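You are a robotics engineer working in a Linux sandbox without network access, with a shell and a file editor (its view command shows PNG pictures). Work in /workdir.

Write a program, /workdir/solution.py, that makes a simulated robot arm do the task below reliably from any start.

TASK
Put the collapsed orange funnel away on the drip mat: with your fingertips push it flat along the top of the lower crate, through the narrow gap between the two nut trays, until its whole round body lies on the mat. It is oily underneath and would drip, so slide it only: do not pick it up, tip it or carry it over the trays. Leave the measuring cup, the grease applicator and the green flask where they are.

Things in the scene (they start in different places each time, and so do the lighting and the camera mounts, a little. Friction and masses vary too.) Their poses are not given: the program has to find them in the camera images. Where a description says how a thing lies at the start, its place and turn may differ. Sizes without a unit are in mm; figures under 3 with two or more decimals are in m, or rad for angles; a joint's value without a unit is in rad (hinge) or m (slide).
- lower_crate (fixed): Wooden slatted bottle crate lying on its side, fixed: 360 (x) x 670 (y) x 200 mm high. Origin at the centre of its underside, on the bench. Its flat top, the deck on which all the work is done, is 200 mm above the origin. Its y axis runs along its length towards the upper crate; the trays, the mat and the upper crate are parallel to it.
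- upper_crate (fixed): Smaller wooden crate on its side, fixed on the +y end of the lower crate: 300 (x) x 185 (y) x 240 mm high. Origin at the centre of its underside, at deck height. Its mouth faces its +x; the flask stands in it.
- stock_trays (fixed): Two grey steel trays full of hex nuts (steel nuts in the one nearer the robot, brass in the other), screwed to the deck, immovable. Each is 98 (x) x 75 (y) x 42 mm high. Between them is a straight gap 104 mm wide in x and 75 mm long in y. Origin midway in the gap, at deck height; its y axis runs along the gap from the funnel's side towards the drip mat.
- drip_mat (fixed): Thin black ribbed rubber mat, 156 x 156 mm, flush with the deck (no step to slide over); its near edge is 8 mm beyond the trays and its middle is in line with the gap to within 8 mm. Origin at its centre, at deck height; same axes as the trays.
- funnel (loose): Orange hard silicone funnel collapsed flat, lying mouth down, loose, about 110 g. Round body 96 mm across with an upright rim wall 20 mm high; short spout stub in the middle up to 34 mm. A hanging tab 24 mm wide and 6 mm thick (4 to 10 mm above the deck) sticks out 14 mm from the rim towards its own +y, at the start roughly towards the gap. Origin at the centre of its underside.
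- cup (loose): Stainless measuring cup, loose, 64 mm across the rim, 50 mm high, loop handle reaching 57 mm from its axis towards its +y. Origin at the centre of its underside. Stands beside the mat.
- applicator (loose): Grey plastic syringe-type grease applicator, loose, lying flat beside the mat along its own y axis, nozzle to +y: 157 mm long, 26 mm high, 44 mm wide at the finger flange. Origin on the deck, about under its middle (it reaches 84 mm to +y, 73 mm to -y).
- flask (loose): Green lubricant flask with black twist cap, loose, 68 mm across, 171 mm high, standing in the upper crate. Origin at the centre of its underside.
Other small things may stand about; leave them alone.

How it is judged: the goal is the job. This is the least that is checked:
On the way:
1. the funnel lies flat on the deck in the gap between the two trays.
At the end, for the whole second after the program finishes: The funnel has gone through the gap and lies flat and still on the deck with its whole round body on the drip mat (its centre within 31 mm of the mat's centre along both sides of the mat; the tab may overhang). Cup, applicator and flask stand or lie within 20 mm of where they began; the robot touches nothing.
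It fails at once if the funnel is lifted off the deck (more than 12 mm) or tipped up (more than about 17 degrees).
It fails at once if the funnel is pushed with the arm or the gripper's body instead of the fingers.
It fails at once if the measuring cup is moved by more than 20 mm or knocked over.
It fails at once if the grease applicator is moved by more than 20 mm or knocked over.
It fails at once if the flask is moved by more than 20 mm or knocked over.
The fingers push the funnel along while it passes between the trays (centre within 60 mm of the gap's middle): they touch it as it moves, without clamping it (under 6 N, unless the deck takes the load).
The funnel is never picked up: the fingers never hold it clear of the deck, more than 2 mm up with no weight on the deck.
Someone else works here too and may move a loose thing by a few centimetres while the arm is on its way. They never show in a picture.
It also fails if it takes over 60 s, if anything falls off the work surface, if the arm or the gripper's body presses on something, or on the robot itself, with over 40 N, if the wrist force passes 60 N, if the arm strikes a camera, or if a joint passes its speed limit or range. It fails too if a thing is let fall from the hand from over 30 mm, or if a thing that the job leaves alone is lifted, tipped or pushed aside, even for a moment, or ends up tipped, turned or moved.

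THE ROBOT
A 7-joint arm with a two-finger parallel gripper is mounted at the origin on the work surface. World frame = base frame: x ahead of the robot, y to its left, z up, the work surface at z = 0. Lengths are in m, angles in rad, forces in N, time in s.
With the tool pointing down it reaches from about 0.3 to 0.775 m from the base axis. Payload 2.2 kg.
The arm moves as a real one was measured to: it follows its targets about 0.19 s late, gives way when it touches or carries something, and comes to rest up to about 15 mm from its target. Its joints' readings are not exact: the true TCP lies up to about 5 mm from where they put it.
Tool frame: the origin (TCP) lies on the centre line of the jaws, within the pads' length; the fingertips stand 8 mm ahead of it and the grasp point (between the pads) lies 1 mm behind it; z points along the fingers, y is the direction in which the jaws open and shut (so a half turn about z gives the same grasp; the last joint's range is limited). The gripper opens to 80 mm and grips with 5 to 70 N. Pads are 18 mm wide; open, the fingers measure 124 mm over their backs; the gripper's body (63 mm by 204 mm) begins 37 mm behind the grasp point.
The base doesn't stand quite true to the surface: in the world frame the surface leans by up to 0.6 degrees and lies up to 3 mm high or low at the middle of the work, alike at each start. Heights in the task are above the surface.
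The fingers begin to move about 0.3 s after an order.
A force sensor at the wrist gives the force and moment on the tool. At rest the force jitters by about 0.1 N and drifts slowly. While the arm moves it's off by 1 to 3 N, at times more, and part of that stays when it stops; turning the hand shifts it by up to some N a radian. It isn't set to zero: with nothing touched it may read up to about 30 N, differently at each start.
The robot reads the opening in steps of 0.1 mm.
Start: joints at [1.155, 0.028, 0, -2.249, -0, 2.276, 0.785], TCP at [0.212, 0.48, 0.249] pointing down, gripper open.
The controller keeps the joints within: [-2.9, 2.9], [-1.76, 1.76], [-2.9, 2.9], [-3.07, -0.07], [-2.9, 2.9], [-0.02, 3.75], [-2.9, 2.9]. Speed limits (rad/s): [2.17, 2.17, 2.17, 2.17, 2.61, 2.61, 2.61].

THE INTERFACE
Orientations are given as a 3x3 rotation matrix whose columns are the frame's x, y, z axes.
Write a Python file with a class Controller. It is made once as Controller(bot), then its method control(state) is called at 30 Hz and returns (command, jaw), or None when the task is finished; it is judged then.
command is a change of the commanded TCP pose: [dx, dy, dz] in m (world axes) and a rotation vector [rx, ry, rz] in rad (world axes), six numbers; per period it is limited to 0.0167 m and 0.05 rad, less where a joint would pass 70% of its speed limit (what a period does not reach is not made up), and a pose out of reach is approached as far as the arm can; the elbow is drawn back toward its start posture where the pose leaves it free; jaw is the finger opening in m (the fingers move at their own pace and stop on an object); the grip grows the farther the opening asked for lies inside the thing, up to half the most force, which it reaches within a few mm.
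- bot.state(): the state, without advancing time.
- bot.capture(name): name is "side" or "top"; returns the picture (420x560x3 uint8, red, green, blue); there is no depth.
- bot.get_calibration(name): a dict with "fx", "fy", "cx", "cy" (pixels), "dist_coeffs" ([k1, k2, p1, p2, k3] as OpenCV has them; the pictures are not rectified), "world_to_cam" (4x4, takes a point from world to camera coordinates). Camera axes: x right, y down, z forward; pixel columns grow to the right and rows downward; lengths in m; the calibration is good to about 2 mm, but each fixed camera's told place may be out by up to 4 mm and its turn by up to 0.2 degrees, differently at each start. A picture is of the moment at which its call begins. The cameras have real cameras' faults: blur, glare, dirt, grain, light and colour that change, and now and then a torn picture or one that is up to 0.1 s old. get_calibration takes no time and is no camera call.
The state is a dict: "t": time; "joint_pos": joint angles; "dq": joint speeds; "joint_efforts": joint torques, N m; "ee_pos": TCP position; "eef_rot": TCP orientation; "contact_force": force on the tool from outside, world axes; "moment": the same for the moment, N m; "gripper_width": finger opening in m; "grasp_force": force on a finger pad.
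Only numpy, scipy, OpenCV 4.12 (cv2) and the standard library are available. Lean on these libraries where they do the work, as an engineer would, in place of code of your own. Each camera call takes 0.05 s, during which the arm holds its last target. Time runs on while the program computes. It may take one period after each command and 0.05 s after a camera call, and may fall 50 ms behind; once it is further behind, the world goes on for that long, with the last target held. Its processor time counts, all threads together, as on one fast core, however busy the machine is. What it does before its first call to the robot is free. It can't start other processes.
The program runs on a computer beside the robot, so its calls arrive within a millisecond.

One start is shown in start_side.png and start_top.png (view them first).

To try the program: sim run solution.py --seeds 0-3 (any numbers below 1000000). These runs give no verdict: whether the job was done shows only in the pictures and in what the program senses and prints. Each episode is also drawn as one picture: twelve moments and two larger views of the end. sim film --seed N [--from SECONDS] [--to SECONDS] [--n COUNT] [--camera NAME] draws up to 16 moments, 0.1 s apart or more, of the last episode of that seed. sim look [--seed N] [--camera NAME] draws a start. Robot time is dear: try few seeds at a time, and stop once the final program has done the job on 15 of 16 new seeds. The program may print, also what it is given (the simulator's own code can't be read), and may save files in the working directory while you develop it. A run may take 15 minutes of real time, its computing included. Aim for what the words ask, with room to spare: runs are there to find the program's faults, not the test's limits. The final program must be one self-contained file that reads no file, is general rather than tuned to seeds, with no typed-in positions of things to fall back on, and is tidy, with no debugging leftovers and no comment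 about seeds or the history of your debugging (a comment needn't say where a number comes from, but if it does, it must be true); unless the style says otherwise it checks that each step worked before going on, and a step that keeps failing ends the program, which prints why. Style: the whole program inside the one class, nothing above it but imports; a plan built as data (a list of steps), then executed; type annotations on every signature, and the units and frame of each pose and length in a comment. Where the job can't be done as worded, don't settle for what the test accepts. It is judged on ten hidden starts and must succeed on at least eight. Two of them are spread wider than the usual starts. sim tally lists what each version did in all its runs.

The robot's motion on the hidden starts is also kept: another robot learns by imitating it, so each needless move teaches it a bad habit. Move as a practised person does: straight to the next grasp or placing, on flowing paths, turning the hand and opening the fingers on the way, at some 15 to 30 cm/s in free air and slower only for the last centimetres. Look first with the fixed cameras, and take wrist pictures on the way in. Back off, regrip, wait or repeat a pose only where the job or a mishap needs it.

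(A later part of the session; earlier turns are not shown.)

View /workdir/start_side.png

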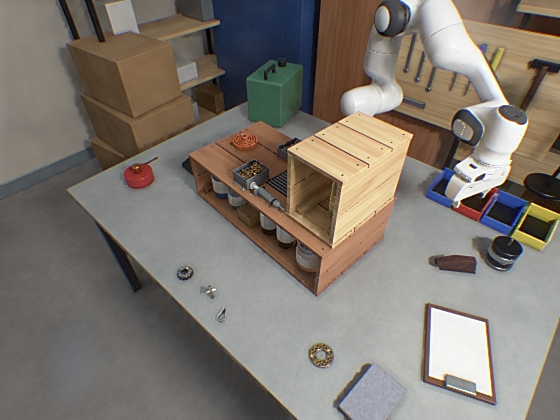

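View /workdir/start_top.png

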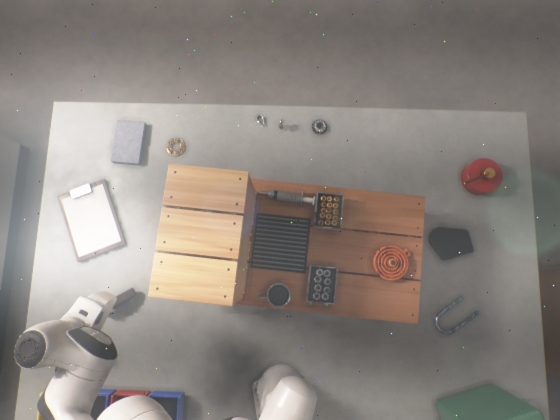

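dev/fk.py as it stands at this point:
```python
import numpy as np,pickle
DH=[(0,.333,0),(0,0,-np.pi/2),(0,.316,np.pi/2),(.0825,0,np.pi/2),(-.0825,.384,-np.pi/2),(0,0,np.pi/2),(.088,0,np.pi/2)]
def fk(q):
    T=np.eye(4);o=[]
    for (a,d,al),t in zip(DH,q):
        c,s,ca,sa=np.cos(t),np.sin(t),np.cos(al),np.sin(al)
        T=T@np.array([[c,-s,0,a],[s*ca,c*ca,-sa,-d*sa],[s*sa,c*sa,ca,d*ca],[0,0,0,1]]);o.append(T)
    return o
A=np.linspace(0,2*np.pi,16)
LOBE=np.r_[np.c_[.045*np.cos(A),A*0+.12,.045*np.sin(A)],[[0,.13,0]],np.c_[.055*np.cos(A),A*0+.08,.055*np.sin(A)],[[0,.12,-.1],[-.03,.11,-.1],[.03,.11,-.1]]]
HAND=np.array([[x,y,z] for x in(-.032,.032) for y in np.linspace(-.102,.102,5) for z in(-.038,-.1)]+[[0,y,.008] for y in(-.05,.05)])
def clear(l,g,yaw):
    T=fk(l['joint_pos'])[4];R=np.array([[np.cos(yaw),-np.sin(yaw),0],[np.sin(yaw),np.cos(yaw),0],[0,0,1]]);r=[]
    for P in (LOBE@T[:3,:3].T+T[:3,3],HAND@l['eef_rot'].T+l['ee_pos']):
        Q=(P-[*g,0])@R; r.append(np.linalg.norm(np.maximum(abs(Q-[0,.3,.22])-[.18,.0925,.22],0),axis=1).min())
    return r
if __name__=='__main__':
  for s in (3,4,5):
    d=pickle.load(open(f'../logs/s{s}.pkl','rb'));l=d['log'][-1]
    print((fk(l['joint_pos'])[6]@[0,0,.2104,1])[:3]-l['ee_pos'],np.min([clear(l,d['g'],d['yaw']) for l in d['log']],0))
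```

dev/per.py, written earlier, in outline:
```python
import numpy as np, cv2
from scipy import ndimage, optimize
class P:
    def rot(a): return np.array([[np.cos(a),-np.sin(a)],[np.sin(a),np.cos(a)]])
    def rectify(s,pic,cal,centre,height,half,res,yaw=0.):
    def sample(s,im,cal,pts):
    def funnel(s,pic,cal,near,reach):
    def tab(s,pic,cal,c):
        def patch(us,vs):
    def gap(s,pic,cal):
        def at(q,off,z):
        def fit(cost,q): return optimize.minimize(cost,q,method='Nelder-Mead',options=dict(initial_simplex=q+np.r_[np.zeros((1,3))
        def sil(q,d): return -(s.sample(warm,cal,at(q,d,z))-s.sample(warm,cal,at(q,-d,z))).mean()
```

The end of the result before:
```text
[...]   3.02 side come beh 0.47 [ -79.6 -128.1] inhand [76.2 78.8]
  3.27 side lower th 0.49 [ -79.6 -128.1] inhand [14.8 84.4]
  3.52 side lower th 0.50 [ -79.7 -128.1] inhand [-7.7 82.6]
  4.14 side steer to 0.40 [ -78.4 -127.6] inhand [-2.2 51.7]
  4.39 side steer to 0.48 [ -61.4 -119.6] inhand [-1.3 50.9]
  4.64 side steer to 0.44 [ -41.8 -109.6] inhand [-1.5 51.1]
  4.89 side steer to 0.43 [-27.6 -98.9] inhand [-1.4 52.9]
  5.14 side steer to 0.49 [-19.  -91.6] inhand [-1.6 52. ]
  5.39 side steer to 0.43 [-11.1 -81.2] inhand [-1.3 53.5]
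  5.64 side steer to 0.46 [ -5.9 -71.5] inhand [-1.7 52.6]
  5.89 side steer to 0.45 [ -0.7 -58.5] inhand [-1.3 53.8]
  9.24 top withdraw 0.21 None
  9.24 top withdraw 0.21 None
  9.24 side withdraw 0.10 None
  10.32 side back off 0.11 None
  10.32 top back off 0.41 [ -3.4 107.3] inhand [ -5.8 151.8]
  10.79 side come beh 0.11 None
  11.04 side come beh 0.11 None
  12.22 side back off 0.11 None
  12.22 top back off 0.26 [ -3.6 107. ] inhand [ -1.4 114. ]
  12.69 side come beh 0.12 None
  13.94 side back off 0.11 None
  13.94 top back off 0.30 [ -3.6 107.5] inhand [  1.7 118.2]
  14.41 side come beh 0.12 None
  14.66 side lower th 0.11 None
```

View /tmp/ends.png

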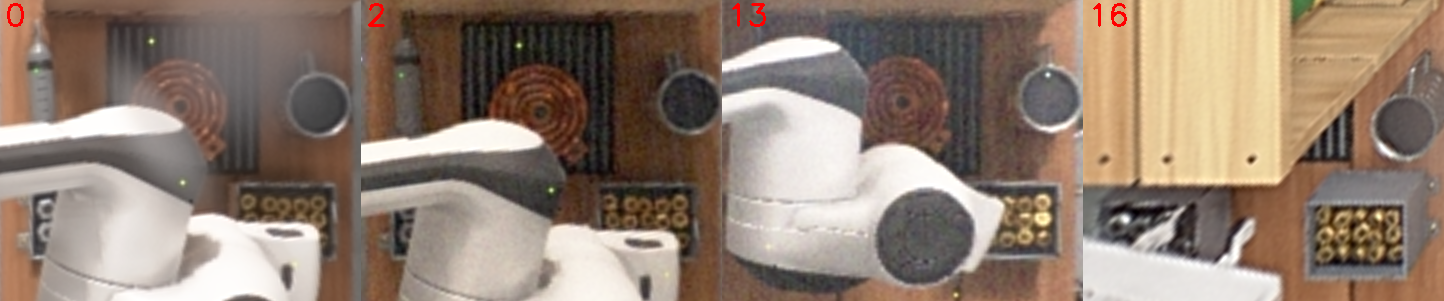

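```bash
cd /workdir/dev; cat > idn.py <<'E'
import pickle,numpy as np,sys
from fk import fk
from scipy.spatial.transform import Rotation as Ro
from scipy.optimize import least_squares
np.set_printoptions(precision=4,suppress=True,linewidth=200)
def J(q):
    T=fk(q);p=(T[6]@[0,0,.2096,1])[:3]
    return np.array([np.r_[np.cross(t[:3,2],p-t[:3,3]),t[:3,2]] for t in T]).T
for s in sys.argv[1:]:
    L=pickle.load(open(f'../logs/s{s}.pkl','rb'))['log'][:-1]
    t=np.array([l['t'] for l in L]);t2=np.array([l['t2'] for l in L]);c=L[0]['ee_pos']+np.cumsum([l['cmd'][:3] for l in L],0)
    R=Ro.from_matrix(L[0]['eef_rot']);Rs=[]
    for l in L: R=Ro.from_rotvec(l['cmd'][3:])*R;Rs.append(R)
    A=[];b=[]
    dq=np.array([l['dq'] for l in L]);ddq=np.gradient(dq,t,axis=0)
    for i,l in enumerate(L):
        if i<5 or np.linalg.norm(l['F'])>2.5 or t[i]>10: continue
        k=np.searchsorted(t2,t[i]-.06)-1
        e=np.r_[c[k]-l['ee_pos'],(Rs[k]*Ro.from_matrix(l['eef_rot']).inv()).as_rotvec()]
        j=J(l['joint_pos']);w=np.array([1,1,1,.3,.3,.3])
        A.append(w[:,None]*np.c_[j*np.tanh(dq[i]/.015),j*dq[i],j@ddq[i],j]);b.append(w*e)
    A=np.vstack(A);b=np.hstack(b);x=np.linalg.solve(A.T@A+1e-2*np.eye(A.shape[1]),A.T@b)
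    print(s,'fric',x[:7],'\n  lag',x[7:14],x[14].round(4),'\n  const',x[15:],'rms',(A@x-b).reshape(-1,6).std(0)*1e3)
E
python3 idn.py 0 2 13 16
cat > tb.py <<'E'
import sys;sys.path.insert(0,'/workdir')
import pickle,numpy as np
from per import P
p=P()
for s in sys.argv[1:]:
    d=pickle.load(open(f'../logs/s{s}.pkl','rb'));print(s)
    for k in d['looks']:
        if k['r'] is None or k['doing'][:4]=='come':continue
        a,b,c=p.tab(k['pic'],d['cal'][k['cam']],d['g']+p.rot(d['yaw'])@k['r']);a=(np.degrees(a-d['yaw'])+90)%360-180
        print('  %.2f'%k['t'],k['cam'],k['doing'][:5],(k['r']*1e3).round(),'tab %.0f hand %.0f rel %.0f (%.1f %.1f)'%(a,np.degrees(k['hand'][3]),a-np.degrees(k['hand'][3]),b,c))
E
python3 tb.py 0 2 13 16
```

View /tmp/p13.png

```text
0 fric [ 0.0068  0.0073 -0.0002  0.0052  0.0129  0.0182  0.0157] 
  lag [0.1317 0.1623 0.1626 0.1614 0.0921 0.1622 0.1462] 0.0098 
  const [-0.0147 -0.0078  0.015  -0.0041 -0.0022 -0.0026 -0.0032] rms [3.5407 3.0587 3.346  2.3593 3.3277 2.0734]
2 fric [-0.0009  0.0052  0.005   0.0035  0.0132  0.0144  0.0107] 
  lag [0.1551 0.1772 0.1327 0.1836 0.1148 0.1934 0.1562] 0.0088 
  const [-0.0077 -0.0101  0.0064 -0.0083 -0.0026  0.004  -0.0051] rms [3.99   3.2187 3.8208 2.6302 3.1554 2.2309]
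13 fric [0.0055 0.0014 0.0015 0.0013 0.0156 0.0088 0.0204] 
  lag [0.1352 0.183  0.1168 0.191  0.1084 0.207  0.1275] 0.0087 
  const [-0.006   0.0066 -0.0016  0.0086  0.0026 -0.0005 -0.0202] rms [4.8686 3.4083 3.7946 2.684  2.7132 2.5335]
16 fric [0.0024 0.0044 0.002  0.0058 0.0149 0.0083 0.0111] 
  lag [0.141  0.2108 0.1434 0.197  0.1132 0.242  0.1579] 0.0097 
  const [-0.0049 -0.0046  0.0031  0.0019  0.0016 -0.0089 -0.0036] rms [3.6849 3.0829 3.5457 2.6773 2.4107 2.4909]
0
  0.00 top  [ -14. -130.] tab -64 hand -15 rel -48 (4.5 1.3)
  0.00 side  [ -19. -133.] tab -64 hand -15 rel -48 (4.8 3.5)
  0.00 side  [ -19. -133.] tab -64 hand -15 rel -48 (4.8 3.5)
  4.38 side lower [ -19. -132.] tab -64 hand -16 rel -48 (4.7 2.9)
  4.62 side lower [ -19. -132.] tab -64 hand -16 rel -48 (4.6 3.7)
  5.17 side steer [ -16. -128.] tab -66 hand -13 rel -52 (4.5 1.6)
  5.42 side steer [  -7. -111.] tab -68 hand -11 rel -56 (4.8 2.3)
  5.67 side steer [ -3. -91.] tab -36 hand -8 rel -28 (2.4 2.2)
  5.92 side steer [ -1. -78.] tab -34 hand -4 rel -29 (2.7 1.8)
  7.31 side back  [  6. -68.] tab 116 hand -3 rel 119 (3.4 2.8)
  8.26 side lower [  6. -68.] tab -46 hand 17 rel -63 (3.4 2.9)
  8.97 side steer [  5. -66.] tab -168 hand 19 rel -186 (3.6 3.6)
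  12.44 top withd [ -2. 113.] tab -138 hand -0 rel -137 (4.7 1.8)
2
  0.00 top  [ 103. -171.] tab -13 hand -17 rel 4 (4.6 2.1)
  0.00 side  [ 106. -165.] tab -11 hand -17 rel 6 (4.5 2.1)
  0.00 side  [ 106. -165.] tab -11 hand -17 rel 6 (4.5 2.0)
  4.97 side lower [ 106. -165.] tab -11 hand 52 rel -63 (4.4 2.5)
  5.65 side steer [ 106. -165.] tab -11 hand 53 rel -64 (4.5 2.4)
  5.90 side steer [  95. -155.] tab -15 hand 51 rel -66 (4.5 2.7)
  6.15 side steer [  80. -137.] tab -23 hand 48 rel -71 (4.6 2.0)
  6.40 side steer [  65. -120.] tab -13 hand 44 rel -57 (4.7 4.4)
  6.65 side steer [  47. -105.] tab -43 hand 38 rel -81 (2.4 2.0)
  6.90 side steer [ 31. -93.] tab -137 hand 32 rel -169 (2.4 2.0)
  7.15 side steer [ 20. -81.] tab -173 hand 25 rel -198 (3.9 3.1)
  7.40 side steer [ 13. -72.] tab 175 hand 17 rel 158 (2.6 2.3)
  7.65 side steer [  8. -62.] tab -175 hand 11 rel -186 (3.4 2.5)
  11.10 top withd [ -3. 107.] tab -135 hand -0 rel -135 (4.6 3.9)
13
  0.00 top  [  74. -170.] tab -6 hand -20 rel 14 (4.7 0.2)
  0.00 side  [  68. -175.] tab -6 hand -20 rel 14 (4.7 2.9)
  0.00 side  [  68. -175.] tab -6 hand -20 rel 14 (4.7 2.8)
  4.57 side lower [  68. -174.] tab -6 hand 42 rel -48 (4.7 3.0)
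  4.82 side lower [  68. -174.] tab -6 hand 43 rel -49 (4.7 2.6)
  5.40 side steer [  68. -174.] tab -6 hand 43 rel -49 (4.7 3.1)
  5.65 side steer [  54. -158.] tab -10 hand 41 rel -51 (4.7 1.8)
  5.90 side steer [  42. -139.] tab -18 hand 37 rel -56 (4.7 1.9)
  6.15 side steer [  29. -117.] tab -30 hand 32 rel -62 (1.8 1.6)
  6.40 side steer [  21. -100.] tab -134 hand 26 rel -160 (2.9 2.7)
  6.65 side steer [ 10. -91.] tab 128 hand 19 rel 109 (2.0 1.8)
  6.90 side steer [  2. -84.] tab 126 hand 13 rel 113 (2.8 2.6)
  8.18 side back  [  4. -66.] tab -32 hand 9 rel -41 (2.9 2.7)
  8.88 side lower [  4. -66.] tab -34 hand 15 rel -49 (2.6 2.5)
  9.63 side steer [  3. -65.] tab -126 hand 17 rel -143 (3.8 2.9)
  14.10 top back  [ -7. 108.] tab -78 hand -1 rel -78 (3.6 2.9)
  17.17 top back  [ -3. 116.] tab -128 hand -23 rel -105 (4.5 2.2)
16
  0.00 top  [ -80. -128.] tab 37 hand -21 rel 58 (4.7 1.9)
  0.00 side  [ -76. -131.] tab 37 hand -21 rel 58 (4.4 2.3)
  0.00 side  [ -76. -131.] tab 37 hand -21 rel 58 (4.3 2.2)
  3.27 side lower [ -76. -131.] tab 37 hand -63 rel 99 (4.3 2.3)
  3.52 side lower [ -76. -131.] tab 37 hand -64 rel 101 (4.3 2.7)
  4.14 side steer [ -74. -130.] tab 37 hand -62 rel 99 (4.5 2.2)
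  4.39 side steer [ -57. -122.] tab 41 hand -58 rel 98 (4.6 2.7)
  4.64 side steer [ -38. -112.] tab 47 hand -50 rel 97 (4.0 1.7)
  4.89 side steer [ -24. -102.] tab 59 hand -41 rel 100 (3.4 2.7)
  5.14 side steer [-15. -94.] tab 65 hand -32 rel 97 (4.1 2.4)
  5.39 side steer [ -7. -84.] tab 77 hand -23 rel 100 (4.2 2.9)
  5.64 side steer [ -2. -74.] tab 83 hand -15 rel 98 (4.1 3.0)
  5.89 side steer [  3. -61.] tab -59 hand -8 rel -51 (3.8 3.4)
  10.32 top back  [ -3. 107.] tab 33 hand -1 rel 33 (3.8 3.7)
  12.22 top back  [ -4. 107.] tab 31 hand -11 rel 41 (3.8 3.3)
  13.94 top back  [ -4. 107.] tab -35 hand -12 rel -23 (4.0 3.4)
```

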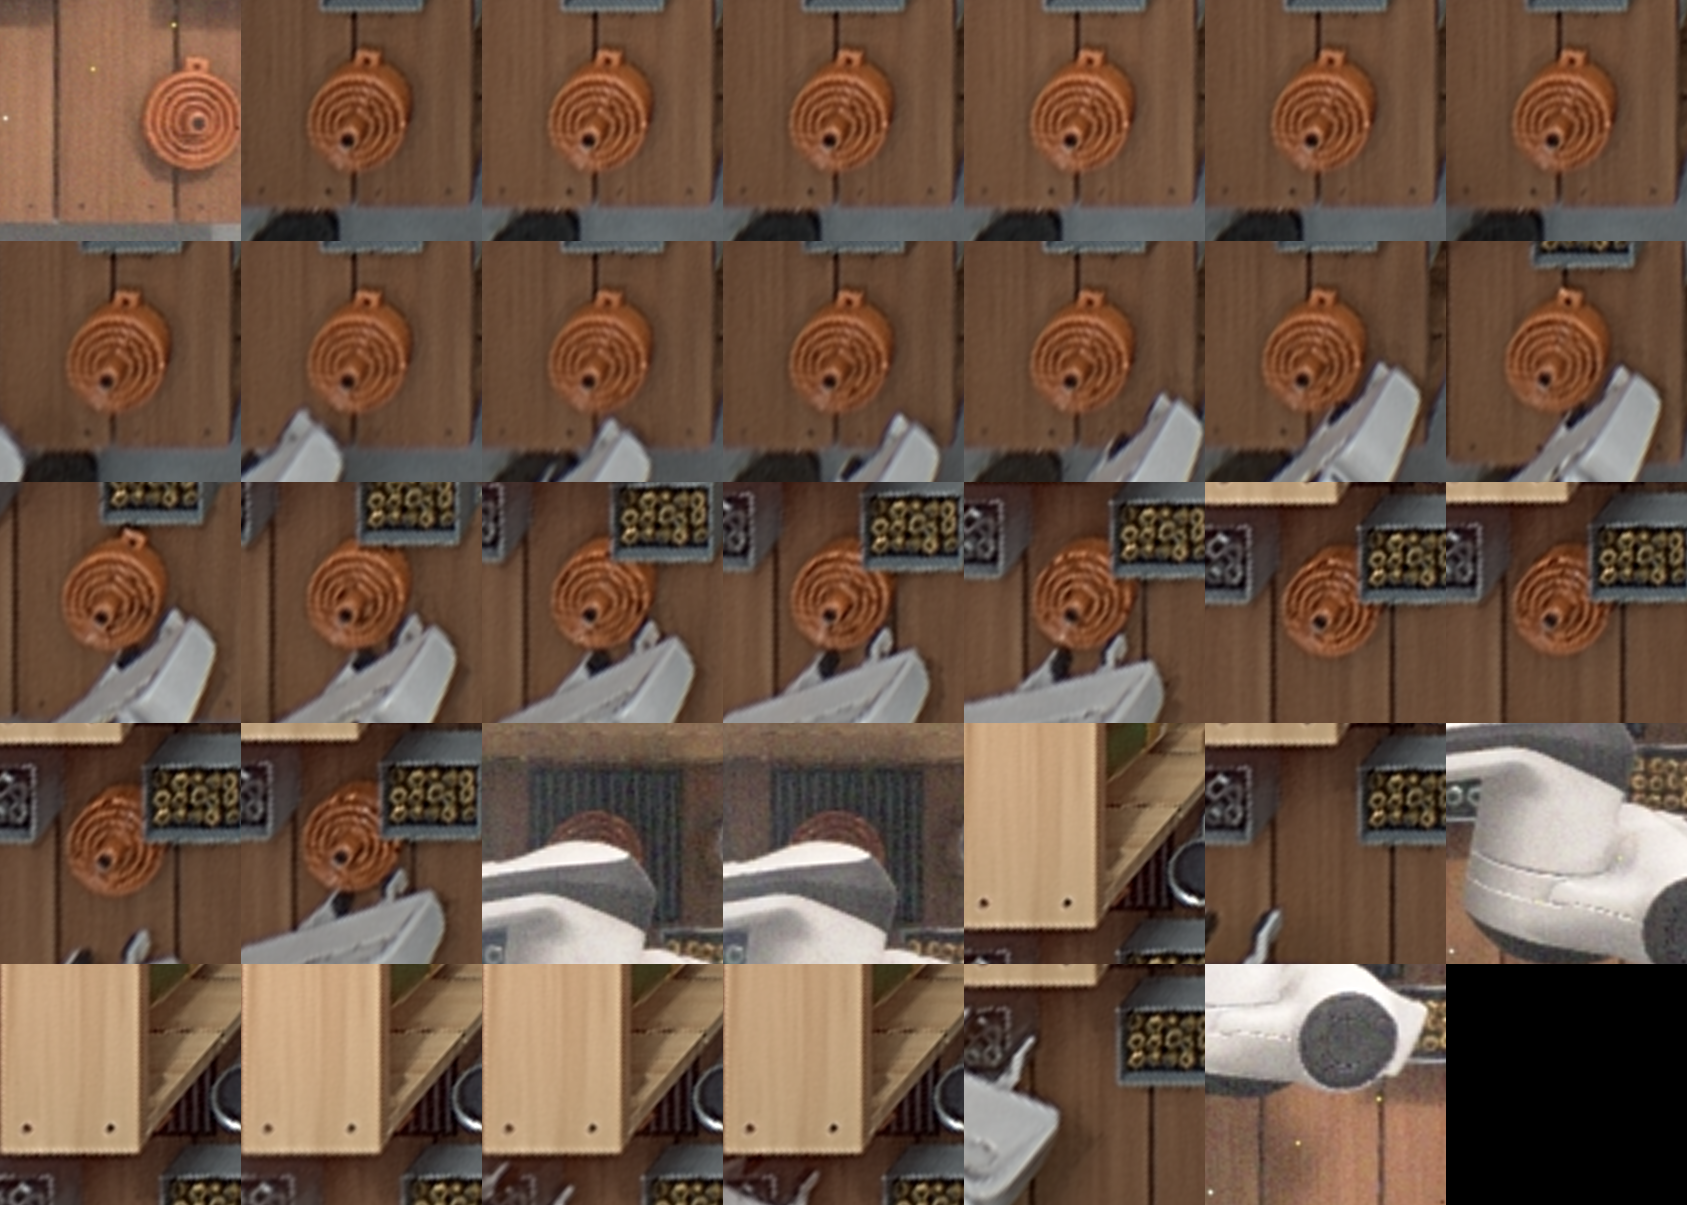

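```bash
cd /workdir/dev; cat > idn2.py <<'E'
import pickle,numpy as np,sys,cv2
from fk import fk
from scipy.spatial.transform import Rotation as Ro
def JP(q):
    T=fk(q);p=(T[6]@[0,0,.2096,1])[:3]
    return np.array([np.r_[np.cross(t[:3,2],p-t[:3,3]),t[:3,2]] for t in T]).T,p,Ro.from_matrix(T[6][:3,:3])*Ro.from_euler('z',-np.pi/4)
def get(s):
    L=pickle.load(open(f'../logs/s{s}.pkl','rb'))['log'][:-1]
    t=np.array([l['t'] for l in L]);t2=np.array([l['t2'] for l in L]);c=L[0]['ee_pos']+np.cumsum([l['cmd'][:3] for l in L],0)
    R=Ro.from_matrix(L[0]['eef_rot']);Q=[];q=L[0]['joint_pos'].copy();q0=q.copy()
    for l,p in zip(L,c):
        R=Ro.from_rotvec(l['cmd'][3:])*R
        for _ in range(2):
            j,pp,rr=JP(q);ji=np.linalg.pinv(j);q=q+ji@np.r_[p-pp,(R*rr.inv()).as_rotvec()]
        Q.append(q)
    Q=[];R=Ro.from_matrix(L[0]['eef_rot']);qm=np.array([l['joint_pos'] for l in L])
    for l,p,tt in zip(L,c,t2):
        R=Ro.from_rotvec(l['cmd'][3:])*R;q=np.array([np.interp(tt+.19,t,qm[:,i]) for i in range(7)])
        for _ in range(2):
            j,pp,rr=JP(q);q=q+np.linalg.pinv(j)@np.r_[p-pp,(R*rr.inv()).as_rotvec()]
        Q.append(q)
    return t,t2,np.array(Q),qm,np.array([l['dq'] for l in L])
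if __name__=='__main__':
  cols=[]
  for s in sys.argv[1:]:
    t,t2,Q,q,dq=get(s);im=np.full((7*170,900,3),255,np.uint8)
    for i in range(7):
        e=np.interp(t-.19,t2,Q[:,i])-q[:,i];y0=85+170*i
        for y in(-.01,0,.01): cv2.line(im,(0,int(y0+y*2500)),(900,int(y0+y*2500)),(200,200,200))
        for v,c in((e*2500,(0,0,255)),(dq[:,i]*200,(255,0,0)),(q[:,i]*0+ (q[:,i]-q[0,i])*40,(0,160,0))): cv2.polylines(im,[np.c_[t*80,y0-v].astype(np.int32)],False,c,1,cv2.LINE_AA)
    cols.append(im)
  cv2.imwrite('/tmp/a.png',np.hstack(cols))
E
python3 idn2.py 2 16
```

View /tmp/a.png

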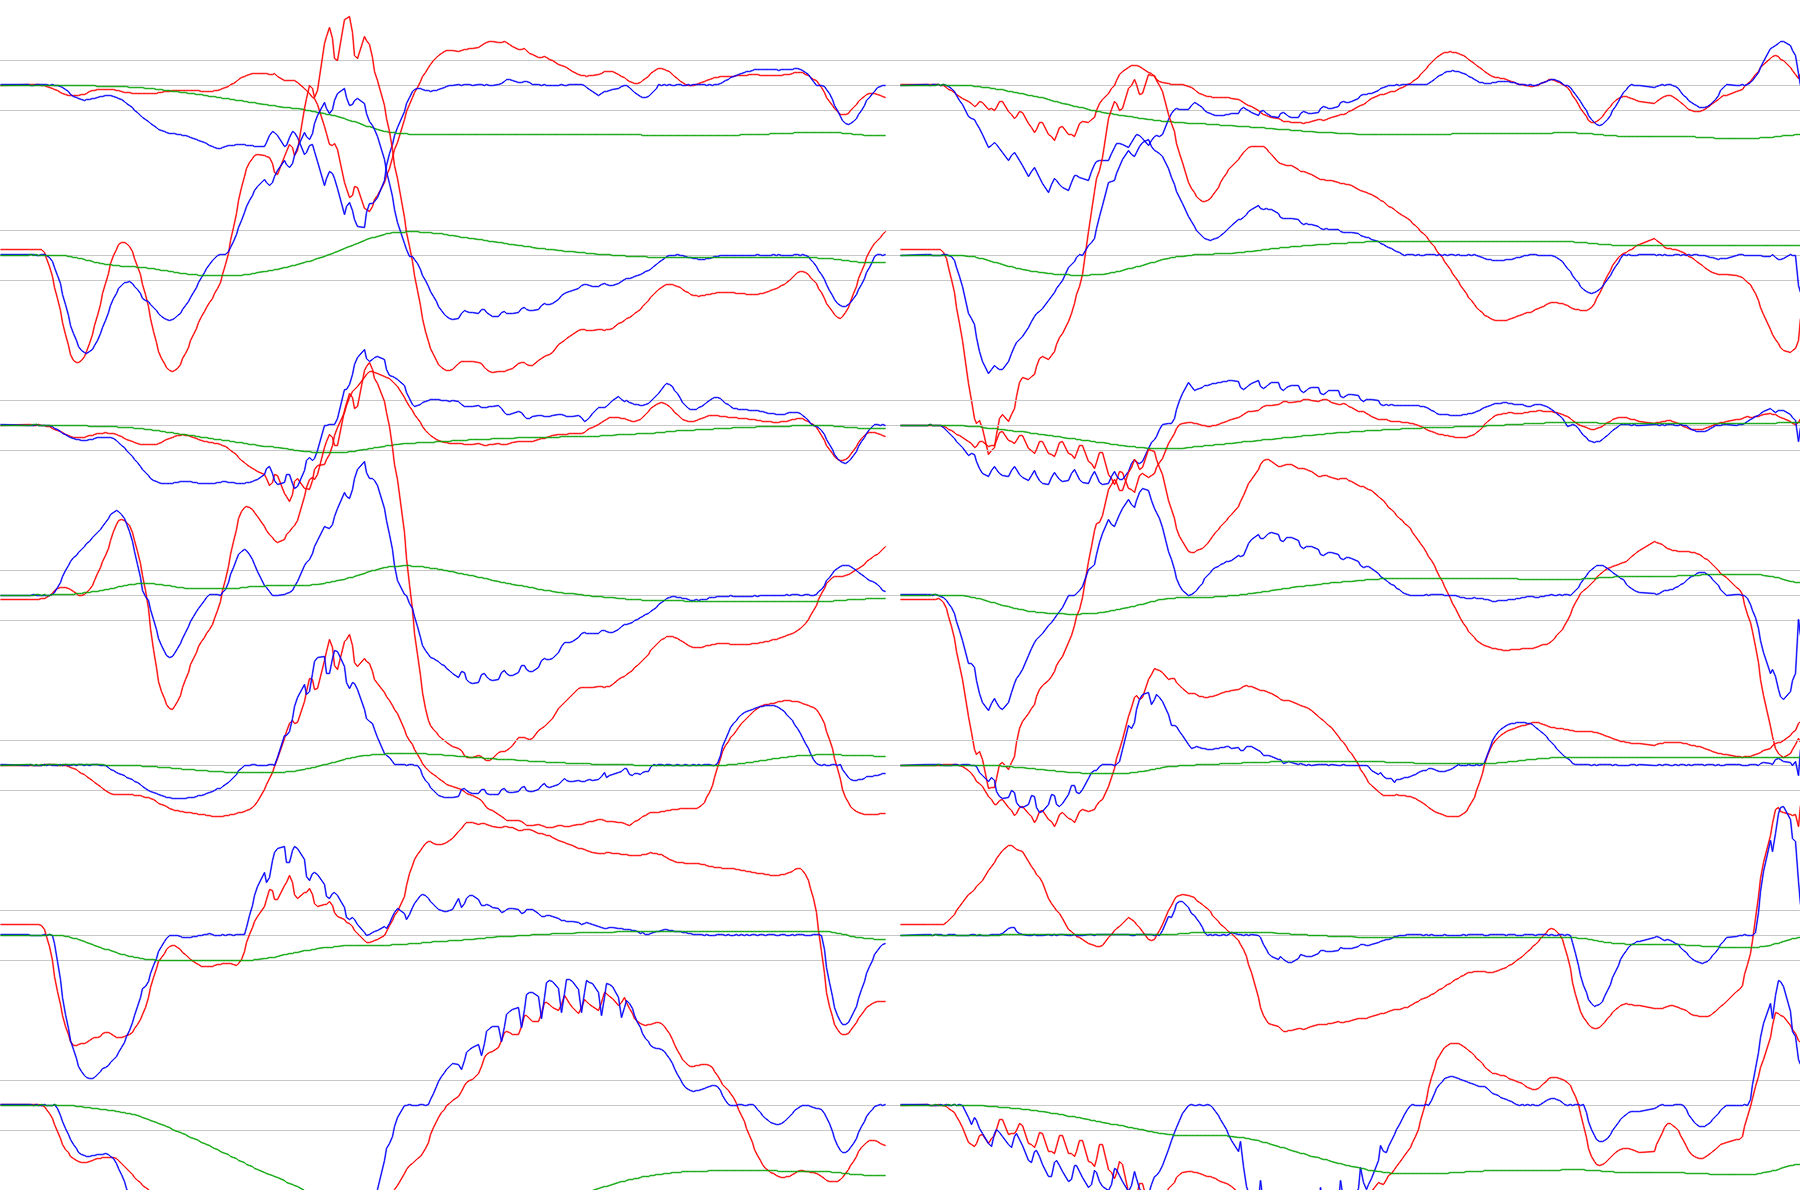

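```bash
cd /workdir/dev; cat > idn3.py <<'E'
from idn2 import *
from scipy.optimize import least_squares
np.set_printoptions(precision=3,suppress=True,linewidth=200)
D=[]
for s in (0,2,13,16):
    t,t2,Q,q,dq=get(s);k=(t>.6)&(t<(5.8 if s in(0,13) else 9))
    Js=np.array([JP(a)[0] for a in q]);D.append((t,t2,Q,q,dq,np.gradient(dq,t,axis=0),Js,k))
def res(x,full=False):
    Kq=np.array([40,30,50,25,35,25,10])*x[0];Kx=np.r_[[x[1]*750]*3,[x[2]*15]*3];Dq=np.array([4,6,5,5,3,2,1])*x[3];Dx=np.r_[[x[4]*37]*3,[x[5]*2]*3];f=x[7:14];o=[]
    for t,t2,Q,q,dq,ddq,J,k in D:
        e=np.array([np.interp(t-x[6],t2,Q[:,i]) for i in range(7)]).T-q
        K=np.diag(Kq)+np.einsum('nij,i,nik->njk',J,Kx,J);B=np.diag(Dq)+np.einsum('nij,i,nik->njk',J,Dx,J)
        M=np.einsum('nij,nik->njk',J[:,:3],J[:,:3])*x[14]+np.eye(7)*x[15]
        tau=np.einsum('nij,nj->ni',B,dq)+f*np.tanh(dq/.01)+np.einsum('nij,nj->ni',M,ddq)
        tau0=np.einsum('nij,nj->ni',K,e)
        stuck=abs(dq)<.008; tau=np.where(stuck,np.clip(tau0,tau-f*np.tanh(dq/.01)-f,tau-f*np.tanh(dq/.01)+f),tau)
        r=np.einsum('nij,nj->ni',J,e-np.linalg.solve(K,tau[...,None])[...,0])[k]*[1,1,1,.2,.2,.2];o.append(r)
    return o if full else np.r_[np.vstack(o).ravel()*1e3,(x[0]-1)*300]
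r=least_squares(res,np.r_[[1]*6,.04,[.5]*7,3,.1],loss='soft_l1');print(r.x);print([a.std(0)*1e3 for a in res(r.x,True)],[a.mean(0)*1e3 for a in res(r.x,True)])
E
python3 idn3.py
```

```text
[ 1.     0.31   0.509  0.762  0.27   0.309  0.155  0.534  0.559  0.174  0.723  0.691  0.835  0.219  1.079 -0.025]
[array([1.009, 2.319, 2.603, 0.932, 0.61 , 0.6  ]), array([1.583, 2.099, 1.863, 0.719, 0.576, 0.949]), array([2.794, 2.253, 2.525, 0.649, 0.714, 1.387]), array([1.403, 1.619, 1.438, 0.61 , 0.524, 0.89 ])] [array([-0.191, -0.681,  0.52 , -0.123, -0.142,  0.272]), array([ 0.361, -1.096,  0.976, -0.102, -0.37 ,  0.588]), array([ 0.843, -2.532, -0.102, -0.091, -0.415,  0.773]), array([ 0.074, -0.134,  0.896, -0.031, -0.348,  0.486])]
```

```bash
cd /workdir/dev; cat > idn4.py <<'E'
from idn2 import *
from scipy.optimize import least_squares
np.set_printoptions(precision=3,suppress=True,linewidth=200)
D=[]
for s in (0,2,13,16):
    t,t2,Q,q,dq=get(s);k=(t>2.5)&(t<(5.8 if s in(0,13) else 9))
    Js=np.array([JP(a)[0] for a in q]);dq=np.array([np.linalg.pinv(j)@j@v for j,v in zip(Js,dq)]);D.append((t,t2,Q,q,dq,Js,k))
def res(x,full=False,mode=0):
    Kq=np.array([40,30,50,25,35,25,10]);Kx=np.r_[[x[0]*100]*3,[x[1]]*3];f=x[2:9];o=[]
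    for t,t2,Q,q,dq,J,k in D:
        e=np.array([np.interp(t-x[16],t2,Q[:,i]) for i in range(7)]).T-q
        K=np.diag(Kq)+np.einsum('nij,i,nik->njk',J,Kx,J)
        tau=x[9:16]*dq+f*np.tanh(dq/.02)
        if mode: tau=tau*0
        o.append(np.einsum('nij,nj->ni',J,e-np.linalg.solve(K,tau[...,None])[...,0])[k]*[1,1,1,.2,.2,.2])
    return o if full else np.r_[np.vstack(o).ravel()*1e3,(x[2:9]-.5)*10,(x[9:16]-2)*2,(x[16]-.19)*5e4]
r=least_squares(res,np.r_[3,8,[.5]*7,[2]*7,.19],loss='linear');print(r.x)
for m in(0,1):print(np.array([np.sqrt((a**2).mean(0))*1e3 for a in res(r.x,True,m)]))
E
python3 idn4.py
```

```text
[ 1.519  3.476 -0.046  0.492  0.18   0.488  0.51   0.735  0.142  4.854  3.285  3.021  3.775  1.466  0.536  0.597  0.19 ]
[[1.18  2.835 2.675 1.705 1.893 1.049]
 [1.845 1.781 2.288 1.464 1.698 1.472]
 [3.648 3.767 2.108 1.616 1.046 2.914]
 [2.602 2.05  2.51  1.291 1.842 1.533]]
[[ 5.913  9.729  6.126  2.613  3.4    2.607]
 [ 9.933  7.253  4.085  2.944  3.495  4.214]
 [14.795  7.097  3.919  2.112  1.769  5.32 ]
 [ 7.851  5.412  4.598  2.315  2.424  4.271]]
```

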